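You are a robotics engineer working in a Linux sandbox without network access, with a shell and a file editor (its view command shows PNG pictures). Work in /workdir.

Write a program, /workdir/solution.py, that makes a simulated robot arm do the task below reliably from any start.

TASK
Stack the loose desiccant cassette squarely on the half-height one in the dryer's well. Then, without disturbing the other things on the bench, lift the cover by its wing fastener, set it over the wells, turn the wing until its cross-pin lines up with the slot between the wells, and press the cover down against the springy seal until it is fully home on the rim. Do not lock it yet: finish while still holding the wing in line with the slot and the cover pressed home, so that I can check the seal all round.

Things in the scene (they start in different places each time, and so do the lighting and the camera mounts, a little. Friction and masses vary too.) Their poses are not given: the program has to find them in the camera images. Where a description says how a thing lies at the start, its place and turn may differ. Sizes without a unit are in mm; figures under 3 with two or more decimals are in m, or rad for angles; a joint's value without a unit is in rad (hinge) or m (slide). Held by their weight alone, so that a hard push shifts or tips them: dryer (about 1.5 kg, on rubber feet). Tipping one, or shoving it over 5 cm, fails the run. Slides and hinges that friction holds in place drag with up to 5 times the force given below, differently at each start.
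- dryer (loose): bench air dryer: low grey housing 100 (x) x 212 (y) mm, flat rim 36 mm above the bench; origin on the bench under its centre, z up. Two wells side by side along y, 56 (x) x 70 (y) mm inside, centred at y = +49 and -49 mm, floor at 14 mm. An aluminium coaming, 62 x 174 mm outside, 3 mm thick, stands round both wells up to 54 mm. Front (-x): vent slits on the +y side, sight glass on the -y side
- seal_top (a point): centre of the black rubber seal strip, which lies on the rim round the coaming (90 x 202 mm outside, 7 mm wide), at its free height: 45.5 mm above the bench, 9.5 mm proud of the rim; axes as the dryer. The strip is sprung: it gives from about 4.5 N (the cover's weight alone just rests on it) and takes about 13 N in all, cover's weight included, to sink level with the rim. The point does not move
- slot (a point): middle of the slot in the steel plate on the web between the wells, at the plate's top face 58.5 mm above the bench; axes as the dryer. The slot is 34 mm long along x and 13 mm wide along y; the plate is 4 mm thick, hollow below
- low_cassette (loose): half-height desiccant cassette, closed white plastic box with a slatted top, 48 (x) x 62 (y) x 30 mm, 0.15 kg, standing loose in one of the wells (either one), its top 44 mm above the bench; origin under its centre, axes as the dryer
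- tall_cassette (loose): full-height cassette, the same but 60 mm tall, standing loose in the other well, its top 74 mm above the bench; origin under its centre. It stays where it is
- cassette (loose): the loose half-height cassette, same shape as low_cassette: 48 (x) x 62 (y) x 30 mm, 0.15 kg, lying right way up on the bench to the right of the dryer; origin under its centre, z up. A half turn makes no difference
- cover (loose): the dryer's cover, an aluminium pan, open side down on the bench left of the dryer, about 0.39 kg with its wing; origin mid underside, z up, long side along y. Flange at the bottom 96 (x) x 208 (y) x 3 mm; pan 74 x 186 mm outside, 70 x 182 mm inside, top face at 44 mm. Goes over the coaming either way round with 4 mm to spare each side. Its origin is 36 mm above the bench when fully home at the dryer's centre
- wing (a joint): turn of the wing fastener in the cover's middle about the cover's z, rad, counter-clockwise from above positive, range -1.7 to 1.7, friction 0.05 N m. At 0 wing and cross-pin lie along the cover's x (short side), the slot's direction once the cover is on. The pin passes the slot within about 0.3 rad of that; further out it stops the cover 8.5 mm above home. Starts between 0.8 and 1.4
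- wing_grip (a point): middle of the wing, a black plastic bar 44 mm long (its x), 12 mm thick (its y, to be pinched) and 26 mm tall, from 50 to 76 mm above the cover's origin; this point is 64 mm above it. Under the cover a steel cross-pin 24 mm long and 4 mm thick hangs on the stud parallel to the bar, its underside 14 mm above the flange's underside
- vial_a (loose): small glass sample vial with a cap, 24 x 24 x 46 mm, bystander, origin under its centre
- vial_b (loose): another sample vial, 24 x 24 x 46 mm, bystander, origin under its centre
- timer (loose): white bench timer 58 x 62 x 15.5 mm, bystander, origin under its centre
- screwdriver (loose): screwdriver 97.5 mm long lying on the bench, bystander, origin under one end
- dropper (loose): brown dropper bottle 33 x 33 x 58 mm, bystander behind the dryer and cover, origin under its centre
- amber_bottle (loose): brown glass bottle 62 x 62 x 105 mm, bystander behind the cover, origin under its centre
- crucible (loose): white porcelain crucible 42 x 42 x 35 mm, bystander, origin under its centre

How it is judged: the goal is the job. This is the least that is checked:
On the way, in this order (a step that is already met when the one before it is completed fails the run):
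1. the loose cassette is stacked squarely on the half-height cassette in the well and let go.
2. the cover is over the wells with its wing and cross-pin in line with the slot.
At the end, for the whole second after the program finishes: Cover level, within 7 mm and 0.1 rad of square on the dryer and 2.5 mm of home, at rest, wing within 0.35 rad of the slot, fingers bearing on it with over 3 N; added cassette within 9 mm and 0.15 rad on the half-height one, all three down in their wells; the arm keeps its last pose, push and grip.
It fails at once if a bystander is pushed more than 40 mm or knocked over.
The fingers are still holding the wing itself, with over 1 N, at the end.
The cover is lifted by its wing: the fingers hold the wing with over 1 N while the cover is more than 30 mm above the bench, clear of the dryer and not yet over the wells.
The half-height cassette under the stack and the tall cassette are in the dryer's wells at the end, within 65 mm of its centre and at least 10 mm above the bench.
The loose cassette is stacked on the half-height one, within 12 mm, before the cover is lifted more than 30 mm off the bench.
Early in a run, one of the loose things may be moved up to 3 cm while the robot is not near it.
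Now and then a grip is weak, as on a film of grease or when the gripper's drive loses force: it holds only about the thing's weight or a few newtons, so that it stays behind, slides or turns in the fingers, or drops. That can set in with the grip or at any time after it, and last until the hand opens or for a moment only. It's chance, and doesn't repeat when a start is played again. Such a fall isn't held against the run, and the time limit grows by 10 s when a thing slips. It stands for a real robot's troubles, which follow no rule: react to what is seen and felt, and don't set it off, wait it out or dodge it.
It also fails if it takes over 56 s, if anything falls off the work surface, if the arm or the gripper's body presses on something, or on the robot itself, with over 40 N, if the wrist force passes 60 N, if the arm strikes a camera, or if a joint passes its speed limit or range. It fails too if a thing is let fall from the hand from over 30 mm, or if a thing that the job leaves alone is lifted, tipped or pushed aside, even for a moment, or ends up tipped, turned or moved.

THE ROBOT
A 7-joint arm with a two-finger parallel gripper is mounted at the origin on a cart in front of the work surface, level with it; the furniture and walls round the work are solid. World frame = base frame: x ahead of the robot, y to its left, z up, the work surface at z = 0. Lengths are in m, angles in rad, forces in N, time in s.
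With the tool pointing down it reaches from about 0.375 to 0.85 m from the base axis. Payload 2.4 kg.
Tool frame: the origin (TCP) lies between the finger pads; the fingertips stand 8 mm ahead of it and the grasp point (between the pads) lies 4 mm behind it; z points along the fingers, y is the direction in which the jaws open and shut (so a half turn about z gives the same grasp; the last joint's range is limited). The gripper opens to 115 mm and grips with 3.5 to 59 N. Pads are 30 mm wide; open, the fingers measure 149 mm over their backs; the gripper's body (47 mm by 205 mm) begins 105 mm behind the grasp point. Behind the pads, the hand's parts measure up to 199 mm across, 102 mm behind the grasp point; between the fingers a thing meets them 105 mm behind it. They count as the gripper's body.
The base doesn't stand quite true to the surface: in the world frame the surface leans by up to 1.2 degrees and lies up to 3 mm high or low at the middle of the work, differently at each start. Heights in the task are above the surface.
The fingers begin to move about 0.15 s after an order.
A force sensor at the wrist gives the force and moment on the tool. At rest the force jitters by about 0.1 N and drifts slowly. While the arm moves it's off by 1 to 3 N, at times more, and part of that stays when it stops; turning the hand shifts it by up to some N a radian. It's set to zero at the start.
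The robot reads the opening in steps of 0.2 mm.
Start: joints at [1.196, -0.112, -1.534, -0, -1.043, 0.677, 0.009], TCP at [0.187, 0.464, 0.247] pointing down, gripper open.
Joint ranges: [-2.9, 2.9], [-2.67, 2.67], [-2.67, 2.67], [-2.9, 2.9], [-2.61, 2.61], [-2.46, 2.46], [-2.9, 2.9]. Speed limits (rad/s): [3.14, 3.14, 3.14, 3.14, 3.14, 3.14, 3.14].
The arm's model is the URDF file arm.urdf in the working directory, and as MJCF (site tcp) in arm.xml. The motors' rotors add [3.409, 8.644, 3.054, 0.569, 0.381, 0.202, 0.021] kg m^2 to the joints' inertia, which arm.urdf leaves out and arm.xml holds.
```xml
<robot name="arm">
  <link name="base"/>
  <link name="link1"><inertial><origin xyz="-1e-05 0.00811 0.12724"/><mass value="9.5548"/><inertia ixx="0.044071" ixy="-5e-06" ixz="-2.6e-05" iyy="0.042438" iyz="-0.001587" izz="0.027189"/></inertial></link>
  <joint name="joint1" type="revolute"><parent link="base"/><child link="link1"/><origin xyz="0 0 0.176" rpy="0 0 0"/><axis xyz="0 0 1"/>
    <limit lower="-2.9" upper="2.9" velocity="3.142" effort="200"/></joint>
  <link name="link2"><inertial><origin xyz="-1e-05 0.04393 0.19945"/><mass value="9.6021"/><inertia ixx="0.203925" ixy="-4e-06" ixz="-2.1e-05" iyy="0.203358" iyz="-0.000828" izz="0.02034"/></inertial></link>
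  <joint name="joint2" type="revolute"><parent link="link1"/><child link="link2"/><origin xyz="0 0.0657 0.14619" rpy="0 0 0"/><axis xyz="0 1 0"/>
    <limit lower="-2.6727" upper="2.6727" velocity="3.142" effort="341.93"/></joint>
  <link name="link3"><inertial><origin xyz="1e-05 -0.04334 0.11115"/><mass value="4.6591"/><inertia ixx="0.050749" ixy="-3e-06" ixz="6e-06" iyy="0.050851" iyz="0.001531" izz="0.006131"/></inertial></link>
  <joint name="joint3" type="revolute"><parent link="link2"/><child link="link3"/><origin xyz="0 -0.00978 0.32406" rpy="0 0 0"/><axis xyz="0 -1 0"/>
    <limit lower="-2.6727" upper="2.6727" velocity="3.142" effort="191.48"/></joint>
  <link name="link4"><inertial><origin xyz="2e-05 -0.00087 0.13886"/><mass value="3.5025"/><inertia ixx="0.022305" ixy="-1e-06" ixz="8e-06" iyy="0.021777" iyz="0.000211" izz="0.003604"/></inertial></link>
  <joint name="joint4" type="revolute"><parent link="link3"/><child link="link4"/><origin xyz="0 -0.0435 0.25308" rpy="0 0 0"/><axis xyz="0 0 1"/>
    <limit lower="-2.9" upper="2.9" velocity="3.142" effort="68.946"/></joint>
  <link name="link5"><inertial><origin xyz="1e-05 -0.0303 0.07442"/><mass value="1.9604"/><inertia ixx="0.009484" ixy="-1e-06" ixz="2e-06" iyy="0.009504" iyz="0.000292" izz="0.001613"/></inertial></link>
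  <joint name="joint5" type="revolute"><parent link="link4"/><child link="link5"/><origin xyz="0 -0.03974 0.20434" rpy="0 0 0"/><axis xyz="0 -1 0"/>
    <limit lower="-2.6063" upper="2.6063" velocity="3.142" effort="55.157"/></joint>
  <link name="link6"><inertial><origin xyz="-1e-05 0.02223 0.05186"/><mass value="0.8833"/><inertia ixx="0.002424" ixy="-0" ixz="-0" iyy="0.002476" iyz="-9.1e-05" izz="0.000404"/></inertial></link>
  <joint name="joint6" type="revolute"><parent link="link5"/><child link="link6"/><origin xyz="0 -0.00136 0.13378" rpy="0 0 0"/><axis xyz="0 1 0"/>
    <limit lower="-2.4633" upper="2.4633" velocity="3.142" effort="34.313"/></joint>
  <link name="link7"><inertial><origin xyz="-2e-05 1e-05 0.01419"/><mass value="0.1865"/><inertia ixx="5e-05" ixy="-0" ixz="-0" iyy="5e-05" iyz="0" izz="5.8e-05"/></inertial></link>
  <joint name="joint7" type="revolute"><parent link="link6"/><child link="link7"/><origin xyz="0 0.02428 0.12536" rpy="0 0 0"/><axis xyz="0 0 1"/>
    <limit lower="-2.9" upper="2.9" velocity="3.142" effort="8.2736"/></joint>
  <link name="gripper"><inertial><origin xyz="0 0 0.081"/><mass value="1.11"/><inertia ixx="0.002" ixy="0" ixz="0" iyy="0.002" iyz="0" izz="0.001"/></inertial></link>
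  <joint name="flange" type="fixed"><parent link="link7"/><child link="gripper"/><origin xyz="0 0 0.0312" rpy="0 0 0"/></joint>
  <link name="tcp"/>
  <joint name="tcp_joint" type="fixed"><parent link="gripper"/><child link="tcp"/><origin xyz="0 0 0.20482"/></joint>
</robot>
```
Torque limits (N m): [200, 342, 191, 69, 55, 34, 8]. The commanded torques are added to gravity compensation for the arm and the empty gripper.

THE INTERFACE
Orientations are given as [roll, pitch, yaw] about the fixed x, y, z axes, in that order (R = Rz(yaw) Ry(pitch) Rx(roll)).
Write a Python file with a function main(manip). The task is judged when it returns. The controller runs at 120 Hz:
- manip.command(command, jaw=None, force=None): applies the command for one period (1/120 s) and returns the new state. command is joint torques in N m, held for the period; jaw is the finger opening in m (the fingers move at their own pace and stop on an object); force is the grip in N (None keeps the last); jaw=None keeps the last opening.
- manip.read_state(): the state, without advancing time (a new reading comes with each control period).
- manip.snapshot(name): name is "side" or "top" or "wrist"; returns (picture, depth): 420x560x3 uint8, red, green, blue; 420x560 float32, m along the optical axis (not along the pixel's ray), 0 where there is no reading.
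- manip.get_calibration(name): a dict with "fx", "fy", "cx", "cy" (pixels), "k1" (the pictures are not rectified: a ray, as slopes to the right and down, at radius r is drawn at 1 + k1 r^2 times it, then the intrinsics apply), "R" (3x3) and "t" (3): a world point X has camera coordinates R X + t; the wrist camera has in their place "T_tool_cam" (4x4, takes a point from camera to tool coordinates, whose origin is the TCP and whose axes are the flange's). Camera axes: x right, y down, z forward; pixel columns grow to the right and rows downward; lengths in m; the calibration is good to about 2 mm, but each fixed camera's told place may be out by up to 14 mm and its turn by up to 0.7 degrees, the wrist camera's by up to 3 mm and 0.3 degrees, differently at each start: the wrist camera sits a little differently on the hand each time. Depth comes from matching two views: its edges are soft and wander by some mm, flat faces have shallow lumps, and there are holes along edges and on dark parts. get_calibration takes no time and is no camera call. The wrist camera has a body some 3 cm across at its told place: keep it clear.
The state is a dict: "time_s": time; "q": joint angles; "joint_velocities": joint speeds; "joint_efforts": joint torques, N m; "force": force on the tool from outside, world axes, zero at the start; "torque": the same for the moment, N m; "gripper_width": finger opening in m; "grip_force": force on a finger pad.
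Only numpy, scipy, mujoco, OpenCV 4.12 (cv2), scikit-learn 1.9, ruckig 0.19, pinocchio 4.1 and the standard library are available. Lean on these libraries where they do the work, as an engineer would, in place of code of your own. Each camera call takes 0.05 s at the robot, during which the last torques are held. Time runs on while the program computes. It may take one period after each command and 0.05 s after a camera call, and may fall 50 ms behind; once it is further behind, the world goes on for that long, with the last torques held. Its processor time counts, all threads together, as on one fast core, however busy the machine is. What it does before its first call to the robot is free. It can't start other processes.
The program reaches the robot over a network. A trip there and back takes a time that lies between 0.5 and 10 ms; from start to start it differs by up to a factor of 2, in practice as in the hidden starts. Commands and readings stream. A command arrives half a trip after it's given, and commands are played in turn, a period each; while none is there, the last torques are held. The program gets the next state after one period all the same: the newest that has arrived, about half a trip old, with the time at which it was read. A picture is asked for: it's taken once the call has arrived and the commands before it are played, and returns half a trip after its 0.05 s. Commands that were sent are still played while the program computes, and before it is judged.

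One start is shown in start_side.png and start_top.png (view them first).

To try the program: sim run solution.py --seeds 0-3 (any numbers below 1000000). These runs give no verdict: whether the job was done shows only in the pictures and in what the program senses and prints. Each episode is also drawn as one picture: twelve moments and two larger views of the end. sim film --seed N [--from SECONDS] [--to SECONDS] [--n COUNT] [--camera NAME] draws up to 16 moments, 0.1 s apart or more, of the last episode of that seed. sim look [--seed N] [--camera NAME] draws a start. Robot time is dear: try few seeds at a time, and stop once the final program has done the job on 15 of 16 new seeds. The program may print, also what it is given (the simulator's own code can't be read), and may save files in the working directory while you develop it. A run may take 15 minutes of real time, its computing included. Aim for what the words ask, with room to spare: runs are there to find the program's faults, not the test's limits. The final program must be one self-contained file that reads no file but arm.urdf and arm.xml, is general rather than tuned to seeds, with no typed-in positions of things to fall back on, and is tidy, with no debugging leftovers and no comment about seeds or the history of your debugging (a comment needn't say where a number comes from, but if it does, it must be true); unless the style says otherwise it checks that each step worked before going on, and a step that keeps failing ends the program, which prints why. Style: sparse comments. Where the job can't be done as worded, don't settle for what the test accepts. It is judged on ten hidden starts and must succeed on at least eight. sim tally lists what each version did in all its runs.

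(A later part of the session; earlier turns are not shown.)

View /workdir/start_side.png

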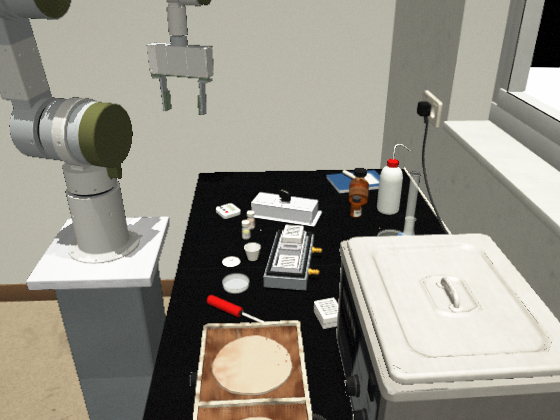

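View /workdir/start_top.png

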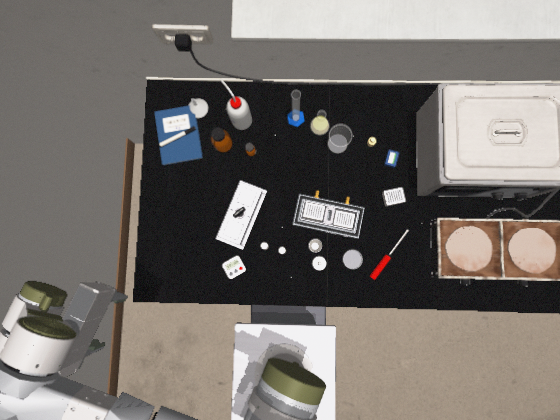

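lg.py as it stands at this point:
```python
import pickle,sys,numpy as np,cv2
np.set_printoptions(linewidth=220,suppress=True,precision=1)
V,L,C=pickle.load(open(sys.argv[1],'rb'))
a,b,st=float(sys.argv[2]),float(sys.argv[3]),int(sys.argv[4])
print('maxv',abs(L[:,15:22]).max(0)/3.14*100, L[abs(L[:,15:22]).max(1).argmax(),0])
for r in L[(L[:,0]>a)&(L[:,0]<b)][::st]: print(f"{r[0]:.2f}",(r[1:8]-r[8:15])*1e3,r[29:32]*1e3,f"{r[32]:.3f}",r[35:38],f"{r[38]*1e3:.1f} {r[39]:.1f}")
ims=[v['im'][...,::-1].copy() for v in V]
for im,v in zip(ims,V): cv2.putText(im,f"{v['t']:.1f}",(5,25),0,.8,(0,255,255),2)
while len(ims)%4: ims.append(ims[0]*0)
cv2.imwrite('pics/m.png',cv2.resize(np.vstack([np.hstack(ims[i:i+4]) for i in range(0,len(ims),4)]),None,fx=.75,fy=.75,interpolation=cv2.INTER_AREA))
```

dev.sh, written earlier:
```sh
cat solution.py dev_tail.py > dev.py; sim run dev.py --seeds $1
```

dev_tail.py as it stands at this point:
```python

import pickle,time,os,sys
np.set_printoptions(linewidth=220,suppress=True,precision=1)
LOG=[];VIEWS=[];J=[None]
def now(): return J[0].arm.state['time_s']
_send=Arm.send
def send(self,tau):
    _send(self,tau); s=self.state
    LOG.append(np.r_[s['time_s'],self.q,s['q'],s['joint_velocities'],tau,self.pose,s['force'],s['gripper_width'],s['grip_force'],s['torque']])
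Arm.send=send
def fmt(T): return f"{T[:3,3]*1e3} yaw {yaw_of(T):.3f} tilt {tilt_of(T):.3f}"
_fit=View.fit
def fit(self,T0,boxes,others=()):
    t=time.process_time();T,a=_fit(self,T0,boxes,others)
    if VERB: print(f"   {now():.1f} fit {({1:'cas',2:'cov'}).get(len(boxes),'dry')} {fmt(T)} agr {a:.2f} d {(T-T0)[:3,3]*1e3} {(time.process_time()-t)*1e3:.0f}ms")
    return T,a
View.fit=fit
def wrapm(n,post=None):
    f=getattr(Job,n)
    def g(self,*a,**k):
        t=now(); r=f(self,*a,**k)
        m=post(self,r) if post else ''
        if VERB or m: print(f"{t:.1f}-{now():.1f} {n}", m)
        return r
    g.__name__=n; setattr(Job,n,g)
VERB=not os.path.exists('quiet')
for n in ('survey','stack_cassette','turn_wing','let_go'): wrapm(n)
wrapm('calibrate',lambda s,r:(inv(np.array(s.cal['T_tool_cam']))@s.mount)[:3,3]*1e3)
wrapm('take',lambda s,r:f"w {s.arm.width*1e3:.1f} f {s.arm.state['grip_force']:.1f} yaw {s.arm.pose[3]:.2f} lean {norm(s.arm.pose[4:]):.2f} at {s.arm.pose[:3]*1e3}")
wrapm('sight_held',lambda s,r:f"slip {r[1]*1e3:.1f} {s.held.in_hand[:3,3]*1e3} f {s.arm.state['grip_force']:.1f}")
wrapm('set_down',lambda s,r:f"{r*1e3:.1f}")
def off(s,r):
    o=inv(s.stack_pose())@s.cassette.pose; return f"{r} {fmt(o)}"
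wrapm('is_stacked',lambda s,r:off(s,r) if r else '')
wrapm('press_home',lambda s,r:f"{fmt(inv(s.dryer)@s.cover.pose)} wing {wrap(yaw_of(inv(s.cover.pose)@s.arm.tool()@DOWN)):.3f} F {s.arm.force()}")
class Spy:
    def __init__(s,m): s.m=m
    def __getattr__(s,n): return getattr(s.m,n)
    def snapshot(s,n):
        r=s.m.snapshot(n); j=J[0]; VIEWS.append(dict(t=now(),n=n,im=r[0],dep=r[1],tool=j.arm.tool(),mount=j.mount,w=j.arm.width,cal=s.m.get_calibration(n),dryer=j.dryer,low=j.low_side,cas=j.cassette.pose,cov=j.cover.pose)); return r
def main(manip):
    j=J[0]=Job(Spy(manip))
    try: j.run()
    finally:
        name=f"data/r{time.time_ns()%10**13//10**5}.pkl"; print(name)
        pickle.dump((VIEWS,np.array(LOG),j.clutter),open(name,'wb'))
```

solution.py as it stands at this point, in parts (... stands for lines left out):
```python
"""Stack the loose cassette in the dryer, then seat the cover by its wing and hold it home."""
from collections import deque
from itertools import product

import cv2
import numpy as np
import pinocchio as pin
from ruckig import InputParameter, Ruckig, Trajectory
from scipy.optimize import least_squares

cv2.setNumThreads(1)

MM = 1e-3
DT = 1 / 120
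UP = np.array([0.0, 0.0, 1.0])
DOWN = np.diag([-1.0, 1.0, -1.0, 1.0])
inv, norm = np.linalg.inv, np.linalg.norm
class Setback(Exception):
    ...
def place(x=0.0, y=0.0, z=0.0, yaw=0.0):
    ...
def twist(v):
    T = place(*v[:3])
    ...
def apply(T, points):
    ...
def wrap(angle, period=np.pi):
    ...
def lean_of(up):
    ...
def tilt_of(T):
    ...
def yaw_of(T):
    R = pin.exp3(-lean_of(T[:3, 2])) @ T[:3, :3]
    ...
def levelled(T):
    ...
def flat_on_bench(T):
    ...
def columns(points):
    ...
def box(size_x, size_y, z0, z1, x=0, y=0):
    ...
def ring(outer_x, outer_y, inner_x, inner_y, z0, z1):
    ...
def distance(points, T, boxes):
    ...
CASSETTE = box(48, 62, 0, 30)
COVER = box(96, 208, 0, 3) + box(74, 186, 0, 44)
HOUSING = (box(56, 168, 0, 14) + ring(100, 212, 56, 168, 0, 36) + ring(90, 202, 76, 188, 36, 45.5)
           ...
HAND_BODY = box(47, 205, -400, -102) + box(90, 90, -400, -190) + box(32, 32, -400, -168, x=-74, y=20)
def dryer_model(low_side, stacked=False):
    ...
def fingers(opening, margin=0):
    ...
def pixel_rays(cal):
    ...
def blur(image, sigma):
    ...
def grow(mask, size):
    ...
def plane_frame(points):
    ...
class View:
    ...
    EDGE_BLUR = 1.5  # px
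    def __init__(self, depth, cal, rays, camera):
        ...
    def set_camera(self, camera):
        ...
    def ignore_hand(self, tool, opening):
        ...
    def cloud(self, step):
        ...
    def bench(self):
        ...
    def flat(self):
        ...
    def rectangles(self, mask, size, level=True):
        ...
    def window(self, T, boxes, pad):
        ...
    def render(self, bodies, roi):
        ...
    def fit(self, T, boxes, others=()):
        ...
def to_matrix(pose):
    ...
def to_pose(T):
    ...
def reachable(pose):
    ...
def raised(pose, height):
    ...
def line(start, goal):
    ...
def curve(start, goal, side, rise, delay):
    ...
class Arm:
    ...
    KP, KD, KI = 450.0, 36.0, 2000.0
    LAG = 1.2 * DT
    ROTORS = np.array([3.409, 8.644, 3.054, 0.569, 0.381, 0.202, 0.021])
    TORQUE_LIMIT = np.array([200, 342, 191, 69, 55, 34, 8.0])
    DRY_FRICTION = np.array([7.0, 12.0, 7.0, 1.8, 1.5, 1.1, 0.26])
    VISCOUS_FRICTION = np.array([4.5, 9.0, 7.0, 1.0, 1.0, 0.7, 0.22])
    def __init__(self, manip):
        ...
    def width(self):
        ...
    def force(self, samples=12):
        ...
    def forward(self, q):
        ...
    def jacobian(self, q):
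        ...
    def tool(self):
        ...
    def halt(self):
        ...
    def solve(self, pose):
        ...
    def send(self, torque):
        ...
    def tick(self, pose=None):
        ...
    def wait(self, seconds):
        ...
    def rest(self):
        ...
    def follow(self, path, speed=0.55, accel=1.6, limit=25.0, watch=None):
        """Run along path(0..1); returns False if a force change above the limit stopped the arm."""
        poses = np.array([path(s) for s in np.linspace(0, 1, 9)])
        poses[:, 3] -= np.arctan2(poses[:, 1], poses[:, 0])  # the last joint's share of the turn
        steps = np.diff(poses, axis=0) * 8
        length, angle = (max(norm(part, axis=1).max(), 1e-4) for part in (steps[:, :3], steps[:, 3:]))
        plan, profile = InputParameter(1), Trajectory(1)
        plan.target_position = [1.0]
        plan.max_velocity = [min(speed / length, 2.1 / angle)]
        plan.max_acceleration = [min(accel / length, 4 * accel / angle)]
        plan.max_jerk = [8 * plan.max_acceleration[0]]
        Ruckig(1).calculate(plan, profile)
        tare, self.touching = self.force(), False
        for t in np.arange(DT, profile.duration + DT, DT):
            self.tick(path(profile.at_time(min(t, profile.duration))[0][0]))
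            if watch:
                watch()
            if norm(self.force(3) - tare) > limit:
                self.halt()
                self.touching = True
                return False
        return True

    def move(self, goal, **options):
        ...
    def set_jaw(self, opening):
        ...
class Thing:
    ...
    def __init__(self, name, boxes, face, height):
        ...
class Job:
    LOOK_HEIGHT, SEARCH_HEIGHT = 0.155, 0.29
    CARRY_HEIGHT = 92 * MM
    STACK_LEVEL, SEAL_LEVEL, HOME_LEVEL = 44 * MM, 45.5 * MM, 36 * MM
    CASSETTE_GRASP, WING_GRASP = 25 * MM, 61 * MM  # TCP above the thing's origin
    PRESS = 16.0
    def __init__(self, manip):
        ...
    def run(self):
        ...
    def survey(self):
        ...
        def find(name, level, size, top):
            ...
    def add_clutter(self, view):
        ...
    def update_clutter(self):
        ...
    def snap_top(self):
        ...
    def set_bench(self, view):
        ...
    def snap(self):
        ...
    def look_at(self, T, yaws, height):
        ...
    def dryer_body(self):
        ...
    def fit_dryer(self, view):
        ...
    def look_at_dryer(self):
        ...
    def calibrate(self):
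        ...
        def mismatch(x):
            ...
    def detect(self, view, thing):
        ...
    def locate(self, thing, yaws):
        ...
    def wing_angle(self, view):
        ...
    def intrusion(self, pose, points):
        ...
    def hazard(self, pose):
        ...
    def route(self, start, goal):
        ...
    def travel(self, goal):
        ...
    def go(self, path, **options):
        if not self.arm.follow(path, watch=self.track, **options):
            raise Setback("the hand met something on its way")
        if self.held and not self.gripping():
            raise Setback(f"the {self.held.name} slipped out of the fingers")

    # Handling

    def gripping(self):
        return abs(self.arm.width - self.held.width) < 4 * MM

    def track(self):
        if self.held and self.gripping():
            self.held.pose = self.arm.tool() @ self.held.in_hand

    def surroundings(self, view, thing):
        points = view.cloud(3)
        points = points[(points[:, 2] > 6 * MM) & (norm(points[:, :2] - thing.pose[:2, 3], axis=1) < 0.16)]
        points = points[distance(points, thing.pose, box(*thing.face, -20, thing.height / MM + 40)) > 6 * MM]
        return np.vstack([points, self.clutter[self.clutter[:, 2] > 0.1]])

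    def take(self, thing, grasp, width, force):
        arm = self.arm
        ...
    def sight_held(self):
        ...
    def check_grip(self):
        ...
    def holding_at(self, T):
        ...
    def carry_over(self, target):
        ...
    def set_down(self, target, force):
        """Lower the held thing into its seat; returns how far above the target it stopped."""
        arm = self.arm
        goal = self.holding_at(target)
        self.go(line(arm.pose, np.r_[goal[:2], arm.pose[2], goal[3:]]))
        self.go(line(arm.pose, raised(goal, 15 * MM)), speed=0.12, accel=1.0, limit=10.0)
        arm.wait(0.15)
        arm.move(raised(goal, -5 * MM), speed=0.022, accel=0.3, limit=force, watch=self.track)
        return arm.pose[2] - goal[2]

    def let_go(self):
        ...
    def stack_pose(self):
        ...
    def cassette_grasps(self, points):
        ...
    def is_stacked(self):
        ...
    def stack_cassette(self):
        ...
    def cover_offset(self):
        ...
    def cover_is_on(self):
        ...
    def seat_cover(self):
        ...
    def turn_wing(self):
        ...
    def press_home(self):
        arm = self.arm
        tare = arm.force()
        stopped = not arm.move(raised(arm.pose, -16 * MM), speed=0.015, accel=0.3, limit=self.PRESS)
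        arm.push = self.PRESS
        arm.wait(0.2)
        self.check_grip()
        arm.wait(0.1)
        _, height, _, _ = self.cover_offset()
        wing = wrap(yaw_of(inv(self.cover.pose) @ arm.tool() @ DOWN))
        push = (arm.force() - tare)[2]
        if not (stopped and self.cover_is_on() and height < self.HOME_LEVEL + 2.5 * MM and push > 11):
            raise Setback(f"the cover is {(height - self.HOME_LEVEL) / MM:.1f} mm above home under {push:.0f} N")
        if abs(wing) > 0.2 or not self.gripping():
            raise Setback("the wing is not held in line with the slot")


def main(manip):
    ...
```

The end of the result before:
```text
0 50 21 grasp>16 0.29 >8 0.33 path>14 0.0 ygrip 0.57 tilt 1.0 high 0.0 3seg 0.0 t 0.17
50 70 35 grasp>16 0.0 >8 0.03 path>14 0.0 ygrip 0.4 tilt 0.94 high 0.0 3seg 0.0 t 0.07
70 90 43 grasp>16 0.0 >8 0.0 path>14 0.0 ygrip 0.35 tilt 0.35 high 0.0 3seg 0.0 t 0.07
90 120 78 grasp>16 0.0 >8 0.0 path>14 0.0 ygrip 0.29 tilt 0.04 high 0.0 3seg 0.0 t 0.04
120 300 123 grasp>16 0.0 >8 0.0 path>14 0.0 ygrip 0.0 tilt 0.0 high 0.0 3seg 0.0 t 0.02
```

```bash
cd /workdir; sh dev.sh 1 | grep -v drawn; sh dev.sh 3| grep -v drawn; sh dev.sh 7-12| grep -v drawn
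```

```text
seed 1: stopped at 4.23 s: the program stopped with an error, or used up its computing time (4.23 s, 0.14 s of it while the program computed)
  peaks (forces smoothed over 0.04 s; joint_speed as a share of its limit): {'wrist_N': 2.05, 'joint_speed': 0.67}
  printed:
    Traceback (most recent call last):
      File "/workdir/dev.py", line 923, in main
        try: j.run()
             ~~~~~^^
      File "/workdir/dev.py", line 462, in run
        step()
        ~~~~^^
      File "/workdir/dev.py", line 903, in g
        if VERB or m: print(f"{t:.1f}-{now():.1f} {n}", m)
                   ^
    ValueError: The truth value of an array with more than one element is ambiguous. Use a.any() or a.all()
    data/r38169591.pkl
1 run
seed 3: stopped at 4.32 s: the program stopped with an error, or used up its computing time (4.32 s, 0.1 s of it while the program computed)
  peaks (forces smoothed over 0.04 s; joint_speed as a share of its limit): {'wrist_N': 2.42, 'joint_speed': 0.67}
  printed:
    Traceback (most recent call last):
      File "/workdir/dev.py", line 923, in main
        try: j.run()
             ~~~~~^^
      File "/workdir/dev.py", line 462, in run
        step()
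        ~~~~^^
      File "/workdir/dev.py", line 903, in g
        if VERB or m: print(f"{t:.1f}-{now():.1f} {n}", m)
                   ^
    ValueError: The truth value of an array with more than one element is ambiguous. Use a.any() or a.all()
    data/r38249282.pkl
1 run
seed 7: stopped at 4.38 s: the program stopped with an error, or used up its computing time (4.38 s, 0.09 s of it while the program computed)
  peaks (forces smoothed over 0.04 s; joint_speed as a share of its limit): {'wrist_N': 2.35, 'joint_speed': 0.67}
  printed:
    Traceback (most recent call last):
      File "/workdir/dev.py", line 923, in main
        try: j.run()
             ~~~~~^^
      File "/workdir/dev.py", line 462, in run
        step()
        ~~~~^^
      File "/workdir/dev.py", line 903, in g
        if VERB or m: print(f"{t:.1f}-{now():.1f} {n}", m)
                   ^
    ValueError: The truth value of an array with more than one element is ambiguous. Use a.any() or a.all()
    data/r38355794.pkl
seed 8: stopped at 4.29 s: the program stopped with an error, or used up its computing time (4.29 s, 0.12 s of it while the program computed)
  peaks (forces smoothed over 0.04 s; joint_speed as a share of its limit): {'wrist_N': 2.26, 'joint_speed': 0.67}
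  printed:
    Traceback (most recent call last):
      File "/workdir/dev.py", line 923, in main
        try: j.run()
             ~~~~~^^
      File "/workdir/dev.py", line 462, in run
        step()
        ~~~~^^
      File "/workdir/dev.py", line 903, in g
        if VERB or m: print(f"{t:.1f}-{now():.1f} {n}", m)
                   ^
    ValueError: The truth value of an array with more than one element is ambiguous. Use a.any() or a.all()
    data/r38349436.pkl
seed 9: stopped at 4.30 s: the program stopped with an error, or used up its computing time (4.3 s, 0.11 s of it while the program computed)
  peaks (forces smoothed over 0.04 s; joint_speed as a share of its limit): {'wrist_N': 2.35, 'joint_speed': 0.68}
  printed:
    Traceback (most recent call last):
      File "/workdir/dev.py", line 923, in main
        try: j.run()
             ~~~~~^^
      File "/workdir/dev.py", line 462, in run
        step()
        ~~~~^^
      File "/workdir/dev.py", line 903, in g
        if VERB or m: print(f"{t:.1f}-{now():.1f} {n}", m)
                   ^
    ValueError: The truth value of an array with more than one element is ambiguous. Use a.any() or a.all()
    data/r38351905.pkl
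seed 10: stopped at 4.39 s: the program stopped with an error, or used up its computing time (4.39 s, 0.08 s of it while the program computed)
  peaks (forces smoothed over 0.04 s; joint_speed as a share of its limit): {'wrist_N': 2.38, 'joint_speed': 0.67}
  printed:
    Traceback (most recent call last):
      File "/workdir/dev.py", line 923, in main
        try: j.run()
             ~~~~~^^
      File "/workdir/dev.py", line 462, in run
        step()
        ~~~~^^
      File "/workdir/dev.py", line 903, in g
        if VERB or m: print(f"{t:.1f}-{now():.1f} {n}", m)
                   ^
    ValueError: The truth value of an array with more than one element is ambiguous. Use a.any() or a.all()
    data/r38344495.pkl
seed 11: stopped at 4.51 s: the program stopped with an error, or used up its computing time (4.51 s, 0.1 s of it while the program computed)
  peaks (forces smoothed over 0.04 s; joint_speed as a share of its limit): {'wrist_N': 2.41, 'joint_speed': 0.67}
  printed:
    Traceback (most recent call last):
      File "/workdir/dev.py", line 923, in main
        try: j.run()
             ~~~~~^^
      File "/workdir/dev.py", line 462, in run
        step()
        ~~~~^^
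      File "/workdir/dev.py", line 903, in g
        if VERB or m: print(f"{t:.1f}-{now():.1f} {n}", m)
                   ^
    ValueError: The truth value of an array with more than one element is ambiguous. Use a.any() or a.all()
    data/r38409587.pkl
seed 12: stopped at 4.40 s: the program stopped with an error, or used up its computing time (4.4 s, 0.11 s of it while the program computed)
  peaks (forces smoothed over 0.04 s; joint_speed as a share of its limit): {'wrist_N': 2.31, 'joint_speed': 0.67}
  printed:
    Traceback (most recent call last):
      File "/workdir/dev.py", line 923, in main
        try: j.run()
             ~~~~~^^
      File "/workdir/dev.py", line 462, in run
        step()
        ~~~~^^
      File "/workdir/dev.py", line 903, in g
        if VERB or m: print(f"{t:.1f}-{now():.1f} {n}", m)
                   ^
    ValueError: The truth value of an array with more than one element is ambiguous. Use a.any() or a.all()
    data/r38410322.pkl
6 run
```

```bash
cd /workdir; sed -i "s/m=post(self,r) if post else ''/m=str(post(self,r)) if post else ''/" dev_tail.py; sh dev.sh 1 | grep -v drawn | tee o.txt; grep -q Traceback o.txt || (sh dev.sh 3| grep -v drawn; sh dev.sh 7-12| grep -v drawn)
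```

```text
seed 1: ran (28.25 s, 0.55 s of it while the program computed)
  peaks (forces smoothed over 0.04 s; joint_speed as a share of its limit): {'wrist_N': 30.29, 'joint_speed': 0.67}
  printed:
    0.1-4.2 calibrate [ 1.9 -2.1 -0.5]
    5.6-7.5 take w 47.9 f 30.0 yaw -0.35 lean 0.00 at [ 498.5 -367.3   25. ]
    7.9-8.1 sight_held slip 0.4 [ 0.4  0.2 26. ] f 30.0
    10.5-10.6 sight_held slip 0.2 [ 0.3  0.4 25.9] f 30.0
    10.6-12.4 set_down 0.4
    14.8-14.8 is_stacked True [0.  0.4 0.3] yaw -0.004 tilt 0.000
    16.4-18.6 take w 11.9 f 50.0 yaw 1.04 lean 0.00 at [594.7 334.5  61.3]
    19.0-19.2 sight_held slip 0.1 [-0.4 -0.3 61.3] f 50.0
    21.8-21.9 sight_held slip 0.2 [-0.5 -0.3 61.2] f 50.0
    21.9-23.6 set_down -0.5
    26.6-26.8 sight_held slip 0.1 [-0.5 -0.  61.2] f 50.0
    25.6-26.9 press_home [-0.1  0.5 36.5] yaw -0.023 tilt 0.001 wing 0.019 F [-1.8  0.7 17.6]
    Cover home, wing in line with the slot; holding.
    data/r38819813.pkl
1 run
seed 3: ran (28.3 s, 0.45 s of it while the program computed)
  peaks (forces smoothed over 0.04 s; joint_speed as a share of its limit): {'wrist_N': 33.4, 'joint_speed': 0.68}
  printed:
    0.1-4.3 calibrate [-0.4 -0.9 -0.2]
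    5.4-7.4 take w 47.7 f 30.0 yaw -0.89 lean 0.00 at [ 445.8 -330.2   25.3]
    7.7-7.9 sight_held slip 0.6 [ 0.6  0.2 25.9] f 30.0
    9.9-10.0 sight_held slip 0.1 [ 0.6  0.5 25.9] f 30.0
    10.0-11.8 set_down 0.8
    14.2-14.2 is_stacked True [-0.5 -0.4  0.4] yaw 0.004 tilt 0.000
    16.1-18.6 take w 11.9 f 49.9 yaw 0.46 lean 0.00 at [471.4 293.7  61.5]
    18.9-19.1 sight_held slip 0.0 [ 0.1 -0.1 61.6] f 49.9
    21.6-21.8 sight_held slip 0.1 [ 0.  -0.  61.6] f 49.9
    21.8-23.4 set_down -0.4
    26.7-26.8 sight_held slip 0.1 [ 0.1 -0.  61.5] f 49.9
    25.7-27.0 press_home [ 0.   0.3 36.7] yaw 3.104 tilt 0.002 wing 0.033 F [ 0.6  0.1 17.9]
    Cover home, wing in line with the slot; holding.
    data/r39105171.pkl
1 run
seed 7: ran (27.9 s, 0.51 s of it while the program computed)
  peaks (forces smoothed over 0.04 s; joint_speed as a share of its limit): {'wrist_N': 34.27, 'joint_speed': 0.67}
  printed:
    0.1-4.3 calibrate [ 1.3 -0.7 -0.2]
    5.6-7.5 take w 47.9 f 30.0 yaw -0.40 lean 0.00 at [ 515.  -281.7   25.1]
    7.9-8.1 sight_held slip 0.5 [ 0.8 -0.1 26. ] f 30.0
    10.4-10.5 sight_held slip 2.6 [ 0.5  0.1 28.3] f 30.0
    10.5-12.3 set_down 0.4
    14.7-14.7 is_stacked True [-0.3 -0.1  0.3] yaw 3.132 tilt 0.000
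    16.3-18.5 take w 11.9 f 50.0 yaw 1.13 lean 0.00 at [525.  305.   61.4]
    18.9-19.1 sight_held slip 0.2 [-0.1 -0.5 61.6] f 50.0
    21.5-21.6 sight_held slip 0.1 [-0.2 -0.6 61.5] f 50.0
    21.6-23.3 set_down -0.6
    26.3-26.4 sight_held slip 0.1 [-0.1 -0.2 61.4] f 50.0
    25.3-26.6 press_home [-1.  -0.6 36.6] yaw -0.000 tilt 0.002 wing -0.003 F [-3.   0.4 18. ]
    Cover home, wing in line with the slot; holding.
    data/r39433168.pkl
seed 8: ran (27.04 s, 0.47 s of it while the program computed)
  peaks (forces smoothed over 0.04 s; joint_speed as a share of its limit): {'wrist_N': 32.16, 'joint_speed': 0.67}
  printed:
    0.1-4.2 calibrate [ 1.2 -1.9 -0.5]
    5.5-7.5 take w 47.9 f 30.0 yaw 0.23 lean 0.00 at [ 481.1 -257.2   25.2]
    7.9-8.0 sight_held slip 0.7 [ 0.4  0.6 25.4] f 30.0
    10.2-10.3 sight_held slip 0.1 [ 0.5  0.4 25.4] f 30.0
    10.3-12.0 set_down 1.0
    14.3-14.3 is_stacked True [-0.4 -0.4  0.6] yaw -0.001 tilt 0.000
    15.9-18.1 take w 11.9 f 50.0 yaw 0.78 lean 0.00 at [509.3 218.6  61.7]
    18.5-18.7 sight_held slip 0.3 [ 0.  -0.  61.5] f 50.0
    20.7-20.8 sight_held slip 0.1 [-0.1  0.  61.5] f 50.0
    20.8-22.5 set_down 0.0
    25.5-25.6 sight_held slip 0.2 [ 0.   0.1 61.4] f 50.0
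    24.5-25.7 press_home [-0.1  0.9 37.1] yaw 3.136 tilt 0.002 wing 0.001 F [-1.   2.2 18.1]
    Cover home, wing in line with the slot; holding.
    data/r39412391.pkl
seed 9: ran (28.34 s, 0.43 s of it while the program computed)
  peaks (forces smoothed over 0.04 s; joint_speed as a share of its limit): {'wrist_N': 33.69, 'joint_speed': 0.68}
  printed:
    0.1-4.2 calibrate [-1.  -1.5 -0.4]
    5.6-7.5 take w 47.7 f 30.0 yaw -0.03 lean 0.00 at [ 518.1 -268.8   25.2]
    7.9-8.1 sight_held slip 0.5 [ 0.6  0.6 25.9] f 30.0
    10.5-10.6 sight_held slip 1.0 [ 0.1  0.8 26. ] f 30.0
    10.6-12.4 set_down 1.5
    14.9-14.9 is_stacked True [-0.7 -0.3  0.4] yaw 0.019 tilt 0.000
    16.5-18.9 take w 11.9 f 50.0 yaw 2.36 lean 0.00 at [450.1 314.7  61.5]
    19.2-19.4 sight_held slip 0.1 [-0.6 -0.1 61.7] f 50.0
    21.8-21.9 sight_held slip 0.2 [-0.7 -0.1 61.6] f 50.0
    21.9-23.6 set_down -0.2
    26.7-26.8 sight_held slip 0.3 [-0.7 -0.3 61.7] f 50.0
    25.8-27.0 press_home [-0.1 -0.8 36.6] yaw -0.046 tilt 0.004 wing 0.042 F [ 0.5 -1.3 13.2]
    Cover home, wing in line with the slot; holding.
    data/r39427137.pkl
seed 10: ran (28.07 s, 0.38 s of it while the program computed)
  peaks (forces smoothed over 0.04 s; joint_speed as a share of its limit): {'wrist_N': 33.23, 'joint_speed': 0.67}
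  printed:
    0.1-4.3 calibrate [ 1.7 -2.6 -0.7]
    5.9-7.8 take w 47.9 f 30.0 yaw -1.98 lean 0.00 at [ 504.2 -294.5   24.9]
    8.2-8.3 sight_held slip 0.5 [-0.3  0.1 26. ] f 30.0
    10.1-10.3 sight_held slip 0.1 [-0.3  0.6 25.9] f 30.0
    10.3-12.1 set_down 0.2
    14.5-14.5 is_stacked True [-0.5  0.3  0.2] yaw -3.133 tilt 0.000
    16.1-18.5 take w 11.9 f 50.0 yaw 1.71 lean 0.00 at [461.7 301.7  61.3]
    18.9-19.0 sight_held slip 0.2 [-0.4 -0.1 61.8] f 50.0
    21.5-21.6 sight_held slip 0.2 [-0.5 -0.2 61.7] f 50.0
    21.6-23.3 set_down -0.7
    26.5-26.6 sight_held slip 0.1 [-0.6 -0.  61.7] f 50.0
    25.5-26.8 press_home [-0.5  0.2 36.4] yaw -0.003 tilt 0.002 wing -0.000 F [ 0.   3.  18.5]
    Cover home, wing in line with the slot; holding.
    data/r39408895.pkl
seed 11: ran (28.09 s, 0.35 s of it while the program computed)
  peaks (forces smoothed over 0.04 s; joint_speed as a share of its limit): {'wrist_N': 35.21, 'joint_speed': 0.67}
  printed:
    0.1-4.4 calibrate [-0.3 -3.2 -0.8]
    6.2-8.1 take w 47.9 f 30.0 yaw 1.09 lean 0.00 at [ 437.6 -389.8   25. ]
    8.4-8.6 sight_held slip 0.8 [-0.4  0.8 26.1] f 30.0
    10.9-11.0 sight_held slip 0.1 [-0.4  0.9 26. ] f 30.0
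    11.0-12.8 set_down 0.3
    15.2-15.2 is_stacked True [0.6 0.1 0.3] yaw -3.121 tilt 0.000
    16.6-18.9 take w 11.9 f 50.0 yaw 1.28 lean 0.00 at [561.6 180.3  61.3]
    19.3-19.4 sight_held slip 0.2 [ 0.6 -0.2 61.7] f 50.0
    21.7-21.8 sight_held slip 0.2 [ 0.5 -0.3 61.7] f 50.0
    21.8-23.5 set_down -0.8
    26.5-26.6 sight_held slip 0.1 [ 0.5 -0.2 61.6] f 50.0
    25.5-26.8 press_home [-0.9  0.3 36.4] yaw 0.004 tilt 0.004 wing -0.006 F [-3.2  0.7 18.1]
    Cover home, wing in line with the slot; holding.
    data/r39662519.pkl
seed 12: ran (27.47 s, 0.33 s of it while the program computed)
  peaks (forces smoothed over 0.04 s; joint_speed as a share of its limit): {'wrist_N': 31.39, 'joint_speed': 0.67}
  printed:
    0.1-4.3 calibrate [-0.1 -0.2 -0.1]
    5.6-7.5 take w 47.7 f 30.0 yaw -1.60 lean 0.00 at [ 487.9 -336.4   25.2]
    7.9-8.1 sight_held slip 0.5 [ 0.6  0.4 25.6] f 30.0
    10.1-10.2 sight_held slip 0.1 [ 0.5  0.7 25.6] f 30.0
    10.2-11.9 set_down 0.8
    14.3-14.3 is_stacked True [-0.4  0.3  0.6] yaw 3.135 tilt 0.000
    15.8-18.2 take w 11.9 f 49.9 yaw 1.46 lean 0.00 at [544.7 248.2  61.5]
    18.6-18.7 sight_held slip 0.1 [ 0.5  0.  61.5] f 49.9
    20.9-21.0 sight_held slip 0.0 [ 0.4  0.1 61.5] f 49.9
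    21.0-22.6 set_down -0.3
    25.9-26.0 sight_held slip 0.2 [ 0.5  0.1 61.3] f 49.9
    24.9-26.2 press_home [ 0.1  0.  36.9] yaw -0.039 tilt 0.001 wing 0.036 F [-0.1  1.3 19.2]
    Cover home, wing in line with the slot; holding.
    data/r39663427.pkl
6 run
```

```bash
cd /workdir; python lg.py data/r39427137.pkl 25.5 27.1 4 | cut -c1-5,45-; python lg.py data/r39433168.pkl 8 10.5 6 | awk '{print $1,$(NF-5),$(NF-4),$(NF-3),$(NF-2),$(NF-1),$NF}'
```

```text
maxv 9833
25.5118.1] [615.6 -27.6 107.5] 0.137 [ 0.4 -1.1  1.2] 11.9 50.0
25.5418.4] [615.6 -27.6 107.5] 0.140 [ 0.4 -1.   1. ] 11.9 50.0
25.5717.6] [615.6 -27.6 107.5] 0.140 [ 0.4 -1.1  1.1] 11.9 50.0
25.6116.3] [615.6 -27.6 107.5] 0.141 [ 0.5 -1.2  1.3] 11.9 50.0
25.6414.7] [615.6 -27.6 107.5] 0.141 [ 0.6 -1.3  1.2] 11.9 50.0
25.6812.9] [615.6 -27.6 107.5] 0.141 [ 0.6 -1.7  1.2] 11.9 50.0
25.7111.1] [615.6 -27.6 107.5] 0.141 [ 0.7 -1.5  1. ] 11.9 50.0
25.74615.6 -27.6 107.5] 0.141 [ 0.5 -1.4  1.1] 11.9 50.0
25.77615.6 -27.6 107.5] 0.141 [ 0.5 -1.6  1.2] 11.9 50.0
25.81615.6 -27.6 107.4] 0.141 [ 0.4 -1.5  1.4] 11.9 50.0
25.84615.6 -27.6 107.3] 0.141 [ 0.1 -1.4  1.5] 11.9 50.0
25.88615.6 -27.6 106.9] 0.141 [ 0.1 -1.5  2.2] 11.9 50.0
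25.91615.6 -27.6 106.4] 0.141 [ 0.4 -1.3  2.5] 11.9 50.0
25.94615.6 -27.6 105.9] 0.141 [ 0.7 -1.6  2.4] 11.9 50.0
25.98615.6 -27.6 105.4] 0.141 [ 0.8 -1.3  2.9] 11.9 50.0
26.01615.6 -27.6 104.9] 0.141 [ 0.8 -1.3  3.3] 11.9 50.0
26.04615.6 -27.6 104.4] 0.141 [ 0.7 -1.5  3.7] 11.9 50.0
26.07615.6 -27.6 103.9] 0.141 [ 0.6 -1.6  4.2] 11.9 50.0
26.11615.6 -27.6 103.4] 0.141 [ 1.1 -1.5  4.7] 11.9 50.0
26.14615.6 -27.6 102.9] 0.141 [ 1.5 -1.6  4.8] 11.9 50.0
26.18615.6 -27.6 102.4] 0.141 [ 1.7 -1.3  5.2] 11.9 50.0
26.21615.6 -27.6 101.9] 0.141 [ 1.6 -1.5  5.9] 11.9 50.0
26.24615.6 -27.6 101.4] 0.141 [ 1.5 -1.4  6.3] 11.9 50.0
26.27615.6 -27.6 100.9] 0.141 [ 1.3 -1.5  6.9] 11.9 50.0
26.31615.6 -27.6 100.4] 0.141 [ 1.5 -1.5  7.4] 11.9 50.0
26.34615.6 -27.6  99.9] 0.141 [ 1.4 -1.5  8. ] 11.9 50.0
26.38615.6 -27.6  99.4] 0.141 [ 1.4 -1.5  8.1] 11.9 50.0
26.41615.6 -27.6  98.9] 0.141 [ 1.2 -1.3  8.3] 11.9 50.0
26.44615.6 -27.6  98.4] 0.141 [ 1.3 -1.4  9.3] 11.9 50.0
26.48615.6 -27.6  97.9] 0.141 [ 1.3 -1.4  9.8] 11.9 50.0
26.51615.6 -27.6  97.4] 0.141 [ 1.  -1.4 10.4] 11.9 50.0
26.54616.2 -28.   98.3] 0.137 [ 0.5 -1.2 11.6] 11.9 50.0
26.57616.2 -28.   98.3] 0.137 [ 0.6 -1.5 13.4] 11.9 50.0
26.61616.2 -28.   98.3] 0.137 [ 0.5 -1.4 13.5] 11.9 50.0
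26.64616.2 -28.   98.3] 0.137 [ 0.5 -1.2 13.2] 11.9 50.0
26.68616.2 -28.   98.3] 0.137 [ 0.6 -1.2 13.3] 11.9 50.0
26.71616.2 -28.   98.3] 0.137 [ 0.5 -1.4 13.2] 11.9 50.0
26.74616.2 -28.   98.3] 0.137 [ 0.5 -1.4 13.2] 11.9 50.0
26.77616.2 -28.   98.3] 0.137 [ 0.4 -1.2 13.3] 11.9 50.0
26.81616.2 -28.   98.3] 0.137 [ 0.5 -1.5 13.2] 11.9 50.0
26.84616.2 -28.   98.3] 0.137 [ 0.5 -1.4 13.3] 11.9 50.0
26.98616.2 -28.   98.3] 0.137 [ 0.5 -1.3 13.2] 11.9 50.0
27.01616.2 -28.   98.3] 0.137 [ 0.5 -1.4 13.2] 11.9 50.0
27.04616.2 -28.   98.3] 0.137 [ 0.5 -1.3 13.2] 11.9 50.0
maxv 26.1 2.9 11.6 9.4 65.1] 2.9667
8.01 -0.398 [-0.6 -1.6 -0.3] 47.9 30.0
8.06 [ 0.3 -1.7 0.6] 47.9 30.0
8.16 [-0.9 -1. -2. ] 47.9 30.0
8.21 -0.398 [-0.9 -0.9 -2.4] 47.9 30.0
8.26 -0.398 [-0.2 -1.7 -1.4] 47.9 30.0
8.31 -0.398 [-0.1 -1.5 -2.1] 47.9 30.0
8.36 [ 0.5 -1.6 -3.4] 47.9 30.0
8.41 -0.398 [-1.5 -0.4 -2.1] 47.9 30.0
8.46 -0.398 [-0.2 -0.4 -1.3] 47.9 30.0
8.51 -0.398 [-0.4 -1. 0.3] 47.9 30.0
8.56 0.2 -0.2 -0. ] 47.9 30.0
8.61 -0.398 [-0.5 -0.9 1.1] 47.9 30.0
8.66 -0.398 [-0.1 -1.1 0.6] 47.9 30.0
8.71 [-0. -1.5 -0. ] 47.9 30.0
8.76 -0.398 [-0.3 -1.3 0.2] 47.9 30.0
8.81 [ 0.1 -1.4 -0.4] 47.9 30.0
8.86 -0.398 [-0.5 -1.1 -1.1] 47.9 30.0
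8.91 [-0.4 -1.2 -1. ] 47.9 30.0
8.96 [ 0.2 -1.1 -0.6] 47.9 30.0
9.01 -0.400 [-0.2 -1. -0.6] 47.9 30.0
9.06 -0.408 [-0.5 -1.3 -1.1] 47.9 30.0
9.11 -0.423 [-0.9 -2.4 -1.8] 47.9 30.0
9.16 [ 0.7 -2.4 -0.9] 47.9 30.0
9.21 [ 0.2 -2.1 -1.4] 47.9 30.0
9.26 -0.516 [-0.2 -1.9 -2.1] 47.9 30.0
9.31 -0.563 [-0.8 -2.1 -1.5] 47.9 29.9
9.36 [-1.1 -1.8 -1. ] 47.9 29.9
9.41 -0.681 [-1.7 -1.7 -0.8] 47.9 29.9
9.46 -0.752 [-1.6 -2.7 -1.8] 47.9 29.9
9.51 -0.830 [-0.4 -2.6 -0.6] 47.9 29.9
9.56 [-0.4 -0.1 0. ] 47.9 29.9
9.61 -0.996 [-2.5 0.3 -0.3] 47.9 29.9
9.66 -1.080 [-0.7 -0.3 -0.3] 47.9 29.9
9.71 -1.163 [-1.2 -0.6 -1.1] 47.9 29.9
9.76 -1.246 [-1.4 -1.3 -2.2] 47.9 29.9
9.81 -1.327 [-1.3 -1.6 -1.4] 47.9 29.9
9.86 -1.401 [-0.3 0.6 -0.5] 47.9 29.9
9.91 -1.468 [-0.2 -1. -0.6] 47.9 29.9
9.96 -1.527 [-1. -1.5 -0.1] 47.9 29.9
10.01 -1.578 [-1.2 0.5 -0.5] 47.9 29.9
10.06 -1.621 [-1.5 -0.3 -1.3] 47.9 30.0
10.11 -1.656 [-1.2 -0.3 -0.8] 47.9 30.0
10.16 -1.683 [-1.5 -1. -0.7] 47.9 30.0
10.21 [-1.8 -0.3 -1. ] 47.9 30.0
10.26 -1.713 [-1.5 -0.1 -0.9] 47.9 30.0
10.31 -1.718 [-1.5 -0.4 -0.7] 47.9 30.0
10.36 -1.719 [-1.9 -0.9 -0.7] 47.9 30.0
10.41 -1.719 [-1.7 -1.5 -0.3] 47.9 9.4
10.46 -1.719 [-1.5 -1. -0.6] 47.7 30.0
```

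```bash
cd /workdir; python - <<'E'
s=open('solution.py').read()
def rep(a,b):
    global s
    assert s.count(a)==1,(a,s.count(a)); s=s.replace(a,b)
rep("from ruckig import InputParameter","from ruckig import ControlInterface, InputParameter")
rep('''        """Run along path(0..1); returns False if a force change above the limit stopped the arm."""''',
'''        """Run along path(0..1), braking if watch() turns false; returns False if a force stopped the arm."""''')
rep("""        for t in np.arange(DT, profile.duration + DT, DT):
            self.tick(path(profile.at_time(min(t, profile.duration))[0][0]))
            if watch:
                watch()
""","""        t = 0.0
        while t < profile.duration:
            t = min(t + DT, profile.duration)
            progress = profile.at_time(t)
            self.tick(path(min(progress[0][0], 1.0)))
            if watch and not watch():
                plan.current_position, plan.current_velocity, plan.current_acceleration = progress
                plan.control_interface = ControlInterface.Velocity
                plan.max_acceleration, plan.max_jerk = [2 * plan.max_acceleration[0]], [3 * plan.max_jerk[0]]
                Ruckig(1).calculate(plan, profile)
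                t, watch = 0.0, None
""")
rep("""    def track(self):
        if self.held and self.gripping():
            self.held.pose = self.arm.tool() @ self.held.in_hand
""","""    def track(self):
        \"\"\"Keep the held thing's pose up to date; false once it is lost.\"\"\"
        if self.held and self.gripping():
            self.held.pose = self.arm.tool() @ self.held.in_hand
            return True
        return not self.held
""")
rep("""        if not self.arm.follow(path, watch=self.track, **options):
            raise Setback("the hand met something on its way")
        if self.held and not self.gripping():
""","""        if not self.arm.follow(path, watch=self.track, **options):
            raise Setback("the hand met something on its way")
        if not self.track() or norm(self.arm.pose - path(1.0)) > 1 * MM:
""")
rep("""        arm.push = self.PRESS
        arm.wait(0.2)
""","""        arm.push = self.PRESS
        arm.wait(0.15)
        lacking = self.PRESS - (arm.force() - tare)[2]
        if stopped and lacking > 1.5:
            arm.move(raised(arm.pose, -4 * MM), speed=0.004, limit=lacking)
            arm.wait(0.1)
""")
rep("""limit=force, watch=self.track)
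        return""","""limit=force, watch=self.track)
        if not self.gripping():
            raise Setback(f"the {self.held.name} slipped out of the fingers")
        return""")
open('solution.py','w').write(s)
E
cat > fault_tail.py <<'E'

_cmd={'t0':None,'done':False}
def command(s,tau,jaw,force):
    j=J[0]; st=_cmd; t=j.arm.state['time_s']; h=j.held; kind,name,cond=FAULT
    if st['t0'] is None and h and h.name==name and cond(j,norm((h.pose-j.dryer)[:2,3]),h.pose[2,3]):
        st['t0']=t; print(f'{t:.1f} FAULT',kind,h.pose[:3,3]*1e3)
    if st['t0'] is not None and not st['done']:
        if kind=='drop':
            jaw=st.setdefault('w',j.arm.width)+.004
            if t>st['t0']+.45: st['done']=True
        elif jaw>0: st['done']=True
        else: force=3.5
    r=s.m.command(tau,jaw,force)
    if kind=='grease' and st['t0'] is not None and not st['done']: r=dict(r,grip_force=j.arm.grip)
    return r
Spy.command=command
E
mk(){ cat solution.py dev_tail.py fault_tail.py > f$1.py; echo "FAULT=$3" >> f$1.py; sim run f$1.py --seeds $2 > f$1.txt; }
mk A 13 "('drop','cassette',lambda j,d,z:z>.085 and d<.2)"
mk B 14 "('drop','cover',lambda j,d,z:z>.085 and d<.30)"
mk C 15 "('grease','cover',lambda j,d,z:z<.047 and d<.01)"
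mk D 16 "('drop','cover',lambda j,d,z:z>.085 and d<.12)"
mk E 17 "('drop','cassette',lambda j,d,z:z>.085 and d<.10)"
cat fA.txt fB.txt fC.txt fD.txt fE.txt
```

```text
seed 13: ran (35.7 s, 0.4 s of it while the program computed)
  peaks (forces smoothed over 0.04 s; joint_speed as a share of its limit): {'wrist_N': 34.19, 'joint_speed': 0.67}
  printed:
    0.1-4.3 calibrate [-1.3 -1.6 -0.4]
    5.7-8.1 take w 61.8 f 30.0 yaw -3.13 lean 0.00 at [ 481.  -321.    25.1]
    8.4-8.6 sight_held slip 0.8 [-1.   0.4 25.7] f 30.0
    10.3 FAULT drop [ 521.2 -237.7   92.2]
    11.2 s, stack_cassette: the cassette slipped out of the fingers
    13.8-15.8 take w 61.8 f 30.0 yaw 1.27 lean 0.00 at [ 565.2 -185.5   25. ]
    16.2-16.3 sight_held slip 1.4 [-0.3  2.2 25.6] f 30.0
    18.6-18.7 sight_held slip 0.7 [-0.2  1.8 25.6] f 30.0
    18.7-20.5 set_down 1.8
    22.3-22.3 is_stacked True [ 0.1 -0.8  0.5] yaw -3.142 tilt 0.000
    24.0-26.4 take w 11.9 f 50.0 yaw 1.10 lean 0.00 at [502.7 266.7  61.5]
    26.7-26.9 sight_held slip 0.1 [-0.2  0.1 61.5] f 50.0
    29.1-29.2 sight_held slip 0.2 [-0.2  0.1 61.4] f 50.0
    29.2-31.0 set_down -0.2
    34.1-34.2 sight_held slip 0.1 [-0.2  0.1 61.4] f 50.0
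    33.2-34.4 press_home [-0.4 -0.1 36.8] yaw 3.140 tilt 0.001 wing -0.003 F [ 0.6  3.  17.5]
    Cover home, wing in line with the slot; holding.
    data/r40532071.pkl
seed 13 drawn, picture: /workdir/pics/film_29_13.png
1 run
seed 14: ran (34.12 s, 0.27 s of it while the program computed)
  peaks (forces smoothed over 0.04 s; joint_speed as a share of its limit): {'wrist_N': 31.41, 'joint_speed': 0.67}
  printed:
    0.1-4.1 calibrate [-1.  -2.5 -0.6]
    5.7-7.6 take w 47.9 f 30.0 yaw 1.38 lean 0.00 at [ 546.  -300.6   25.2]
    8.0-8.1 sight_held slip 0.6 [-0.1  0.5 26. ] f 30.0
    10.1-10.2 sight_held slip 0.5 [ 0.   0.3 25.9] f 30.0
    10.2-12.0 set_down 0.4
    14.4-14.4 is_stacked True [-0.1 -0.6  0.4] yaw 0.000 tilt 0.000
    15.9-18.3 take w 11.9 f 50.0 yaw 1.49 lean 0.00 at [552.  219.3  61.4]
    18.7-18.9 sight_held slip 0.1 [ 0.5 -0.2 61.6] f 50.0
    20.0 FAULT drop [542.1 200.6  92.7]
    20.9 s, seat_cover: the cover slipped out of the fingers
    22.8-25.0 take w 11.9 f 50.0 yaw 1.49 lean 0.00 at [517.6 117.6  61.2]
    25.4-25.6 sight_held slip 0.1 [-0.1 -0.1 61.6] f 50.0
    27.6-27.7 sight_held slip 0.0 [-0.2 -0.1 61.5] f 50.0
    27.7-29.4 set_down -0.4
    32.6-32.7 sight_held slip 0.1 [-0.   0.  61.5] f 50.0
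    31.6-32.8 press_home [-0.1  0.2 36.7] yaw -0.039 tilt 0.001 wing 0.033 F [-0.1  0.2 17.6]
    Cover home, wing in line with the slot; holding.
    data/r40814725.pkl
seed 14 drawn, picture: /workdir/pics/film_30_14.png
1 run
seed 15: ran (37.55 s, 0.38 s of it while the program computed)
  peaks (forces smoothed over 0.04 s; joint_speed as a share of its limit): {'wrist_N': 33.14, 'joint_speed': 0.67}
  printed:
    0.1-4.4 calibrate [ 2.4 -0.1 -0. ]
    5.7-8.9 take w 61.8 f 30.0 yaw -3.25 lean 0.00 at [ 504.2 -392.2   24.8]
    9.2-9.4 sight_held slip 1.7 [-1.5 -0.  26.3] f 30.0
    13.4-13.5 sight_held slip 0.6 [-1.6 -0.  26.2] f 30.0
    13.5-15.3 set_down 1.1
    17.2-17.2 is_stacked True [ 0.  -0.7  0.3] yaw 3.135 tilt 0.000
    18.8-21.2 take w 11.9 f 49.9 yaw 1.22 lean 0.00 at [496.3 267.6  61.2]
    21.6-21.7 sight_held slip 0.1 [ 0.  -0.1 61.7] f 49.9
    24.0-24.1 sight_held slip 0.2 [-0.  -0.  61.5] f 49.9
    25.7 FAULT grease [581.2 -55.   46.9]
    24.1-25.9 set_down -0.7
    29.6 s, seat_cover: the cover slipped out of the fingers
    31.7-33.6 take w 11.9 f 50.0 yaw -0.21 lean 0.00 at [581.6 -54.9 107.1]
    36.0-36.1 sight_held slip 0.2 [ 0.2  0.2 61.8] f 50.0
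    34.6-36.2 press_home [-0.1 -0.1 36.3] yaw 3.101 tilt 0.001 wing 0.034 F [-0.1  0.1 16.5]
    Cover home, wing in line with the slot; holding.
    data/r41096717.pkl
seed 15 drawn, picture: /workdir/pics/film_31_15.png
1 run
seed 16: ran (40.57 s, 0.61 s of it while the program computed)
  peaks (forces smoothed over 0.04 s; joint_speed as a share of its limit): {'wrist_N': 31.06, 'joint_speed': 0.68}
  printed:
    0.1-4.2 calibrate [ 0.7 -2.4 -0.6]
    5.5-7.4 take w 48.3 f 29.7 yaw -1.13 lean 0.11 at [ 481.7 -292.8   24.6]
    7.8-7.9 sight_held slip 4.0 [ 0.9  2.4 25.3] f 29.7
    7.9 s, stack_cassette: the grip on the cassette is weak
    11.4 s, stack_cassette: the cassette is not to be seen right way up
    12.5-14.4 take w 47.9 f 29.9 yaw -1.14 lean 0.07 at [ 480.4 -292.2   25. ]
    14.8-15.0 sight_held slip 2.1 [ 0.6  1.4 25.7] f 29.8
    16.8-16.9 sight_held slip 0.4 [ 0.6  1.8 25.7] f 29.8
    16.9-18.7 set_down 0.6
    21.1-21.1 is_stacked True [-0.2  1.4  0.3] yaw -3.133 tilt 0.000
    22.7-24.9 take w 11.9 f 49.9 yaw 2.07 lean 0.00 at [379.2 259.4  61.4]
    25.3-25.4 sight_held slip 0.1 [-0.4 -0.1 61.7] f 49.9
    27.6 FAULT drop [516.6 -31.4  92.4]
    28.1-28.3 sight_held slip 34.4 [-24.1   6.9  92.6] f 0.0
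    28.5 s, seat_cover: the cover slipped out of the fingers
    30.2-32.4 take w 11.9 f 50.0 yaw 0.91 lean 0.15 at [ 496.5 -112.4  122.6]
    32.7-32.9 sight_held slip 0.1 [ 0.3 -0.3 61.7] f 50.0
    34.1-34.3 sight_held slip 0.1 [ 0.3 -0.3 61.7] f 50.0
    34.3-36.0 set_down -0.4
    39.0-39.1 sight_held slip 0.1 [ 0.4 -0.2 61.7] f 50.0
    38.0-39.3 press_home [-0.4 -0.1 36.6] yaw 3.107 tilt 0.002 wing 0.031 F [-2.7  0.8 18.5]
    Cover home, wing in line with the slot; holding.
    data/r41410366.pkl
seed 16 drawn, picture: /workdir/pics/film_32_16.png
1 run
seed 17: ran (45.6 s, 0.47 s of it while the program computed)
  peaks (forces smoothed over 0.04 s; joint_speed as a share of its limit): {'wrist_N': 30.9, 'joint_speed': 0.68}
  printed:
    0.1-4.3 calibrate [0.7 0.5 0.1]
    5.7-7.6 take w 47.7 f 30.0 yaw -1.54 lean 0.00 at [ 470.8 -353.6   25.1]
    8.0-8.1 sight_held slip 0.5 [-0.3  0.3 25.8] f 30.0
    9.9 FAULT drop [ 510.6 -106.1   92. ]
    10.6 s, stack_cassette: the cassette slipped out of the fingers
    12.6-15.1 take w 61.8 f 30.0 yaw -0.11 lean 0.15 at [527.9  39.4  75.5]
    15.5-15.6 sight_held slip 7.0 [ 3.2  1.  32.9] f 30.0
    15.6 s, stack_cassette: the grip on the cassette is weak
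    18.5-21.1 take w 62.0 f 29.8 yaw -0.14 lean 0.38 at [526.9  38.5  73.6]
    21.5-21.6 sight_held slip 3.8 [-1.1  0.4 24.4] f 29.8
    21.6 s, stack_cassette: the grip on the cassette is weak
    24.7-27.3 take w 61.8 f 29.9 yaw -0.13 lean 0.28 at [524.6  37.8  74.9]
    27.6-27.8 sight_held slip 0.9 [-0.7 -0.  25.4] f 29.9
    29.1-29.2 sight_held slip 0.3 [-0.8  0.6 25.4] f 29.9
    29.2-31.0 set_down 0.6
    32.8-32.8 is_stacked True [ 0.3 -1.   0.4] yaw -3.139 tilt 0.000
    34.2-36.5 take w 11.9 f 50.0 yaw 1.41 lean 0.00 at [552.8 257.9  61.3]
    36.8-37.0 sight_held slip 0.1 [-0.1 -0.1 61.5] f 50.0
    39.2-39.3 sight_held slip 0.2 [-0.3 -0.1 61.4] f 50.0
    39.3-41.0 set_down -0.4
    44.0-44.1 sight_held slip 0.1 [-0.2  0.1 61.4] f 50.0
    43.1-44.3 press_home [-0.1 -0.8 36.6] yaw -0.031 tilt 0.003 wing 0.027 F [ 1.1  1.  18.1]
    Cover home, wing in line with the slot; holding.
    data/r41800293.pkl
seed 17 drawn, picture: /workdir/pics/film_33_17.png
1 run
```

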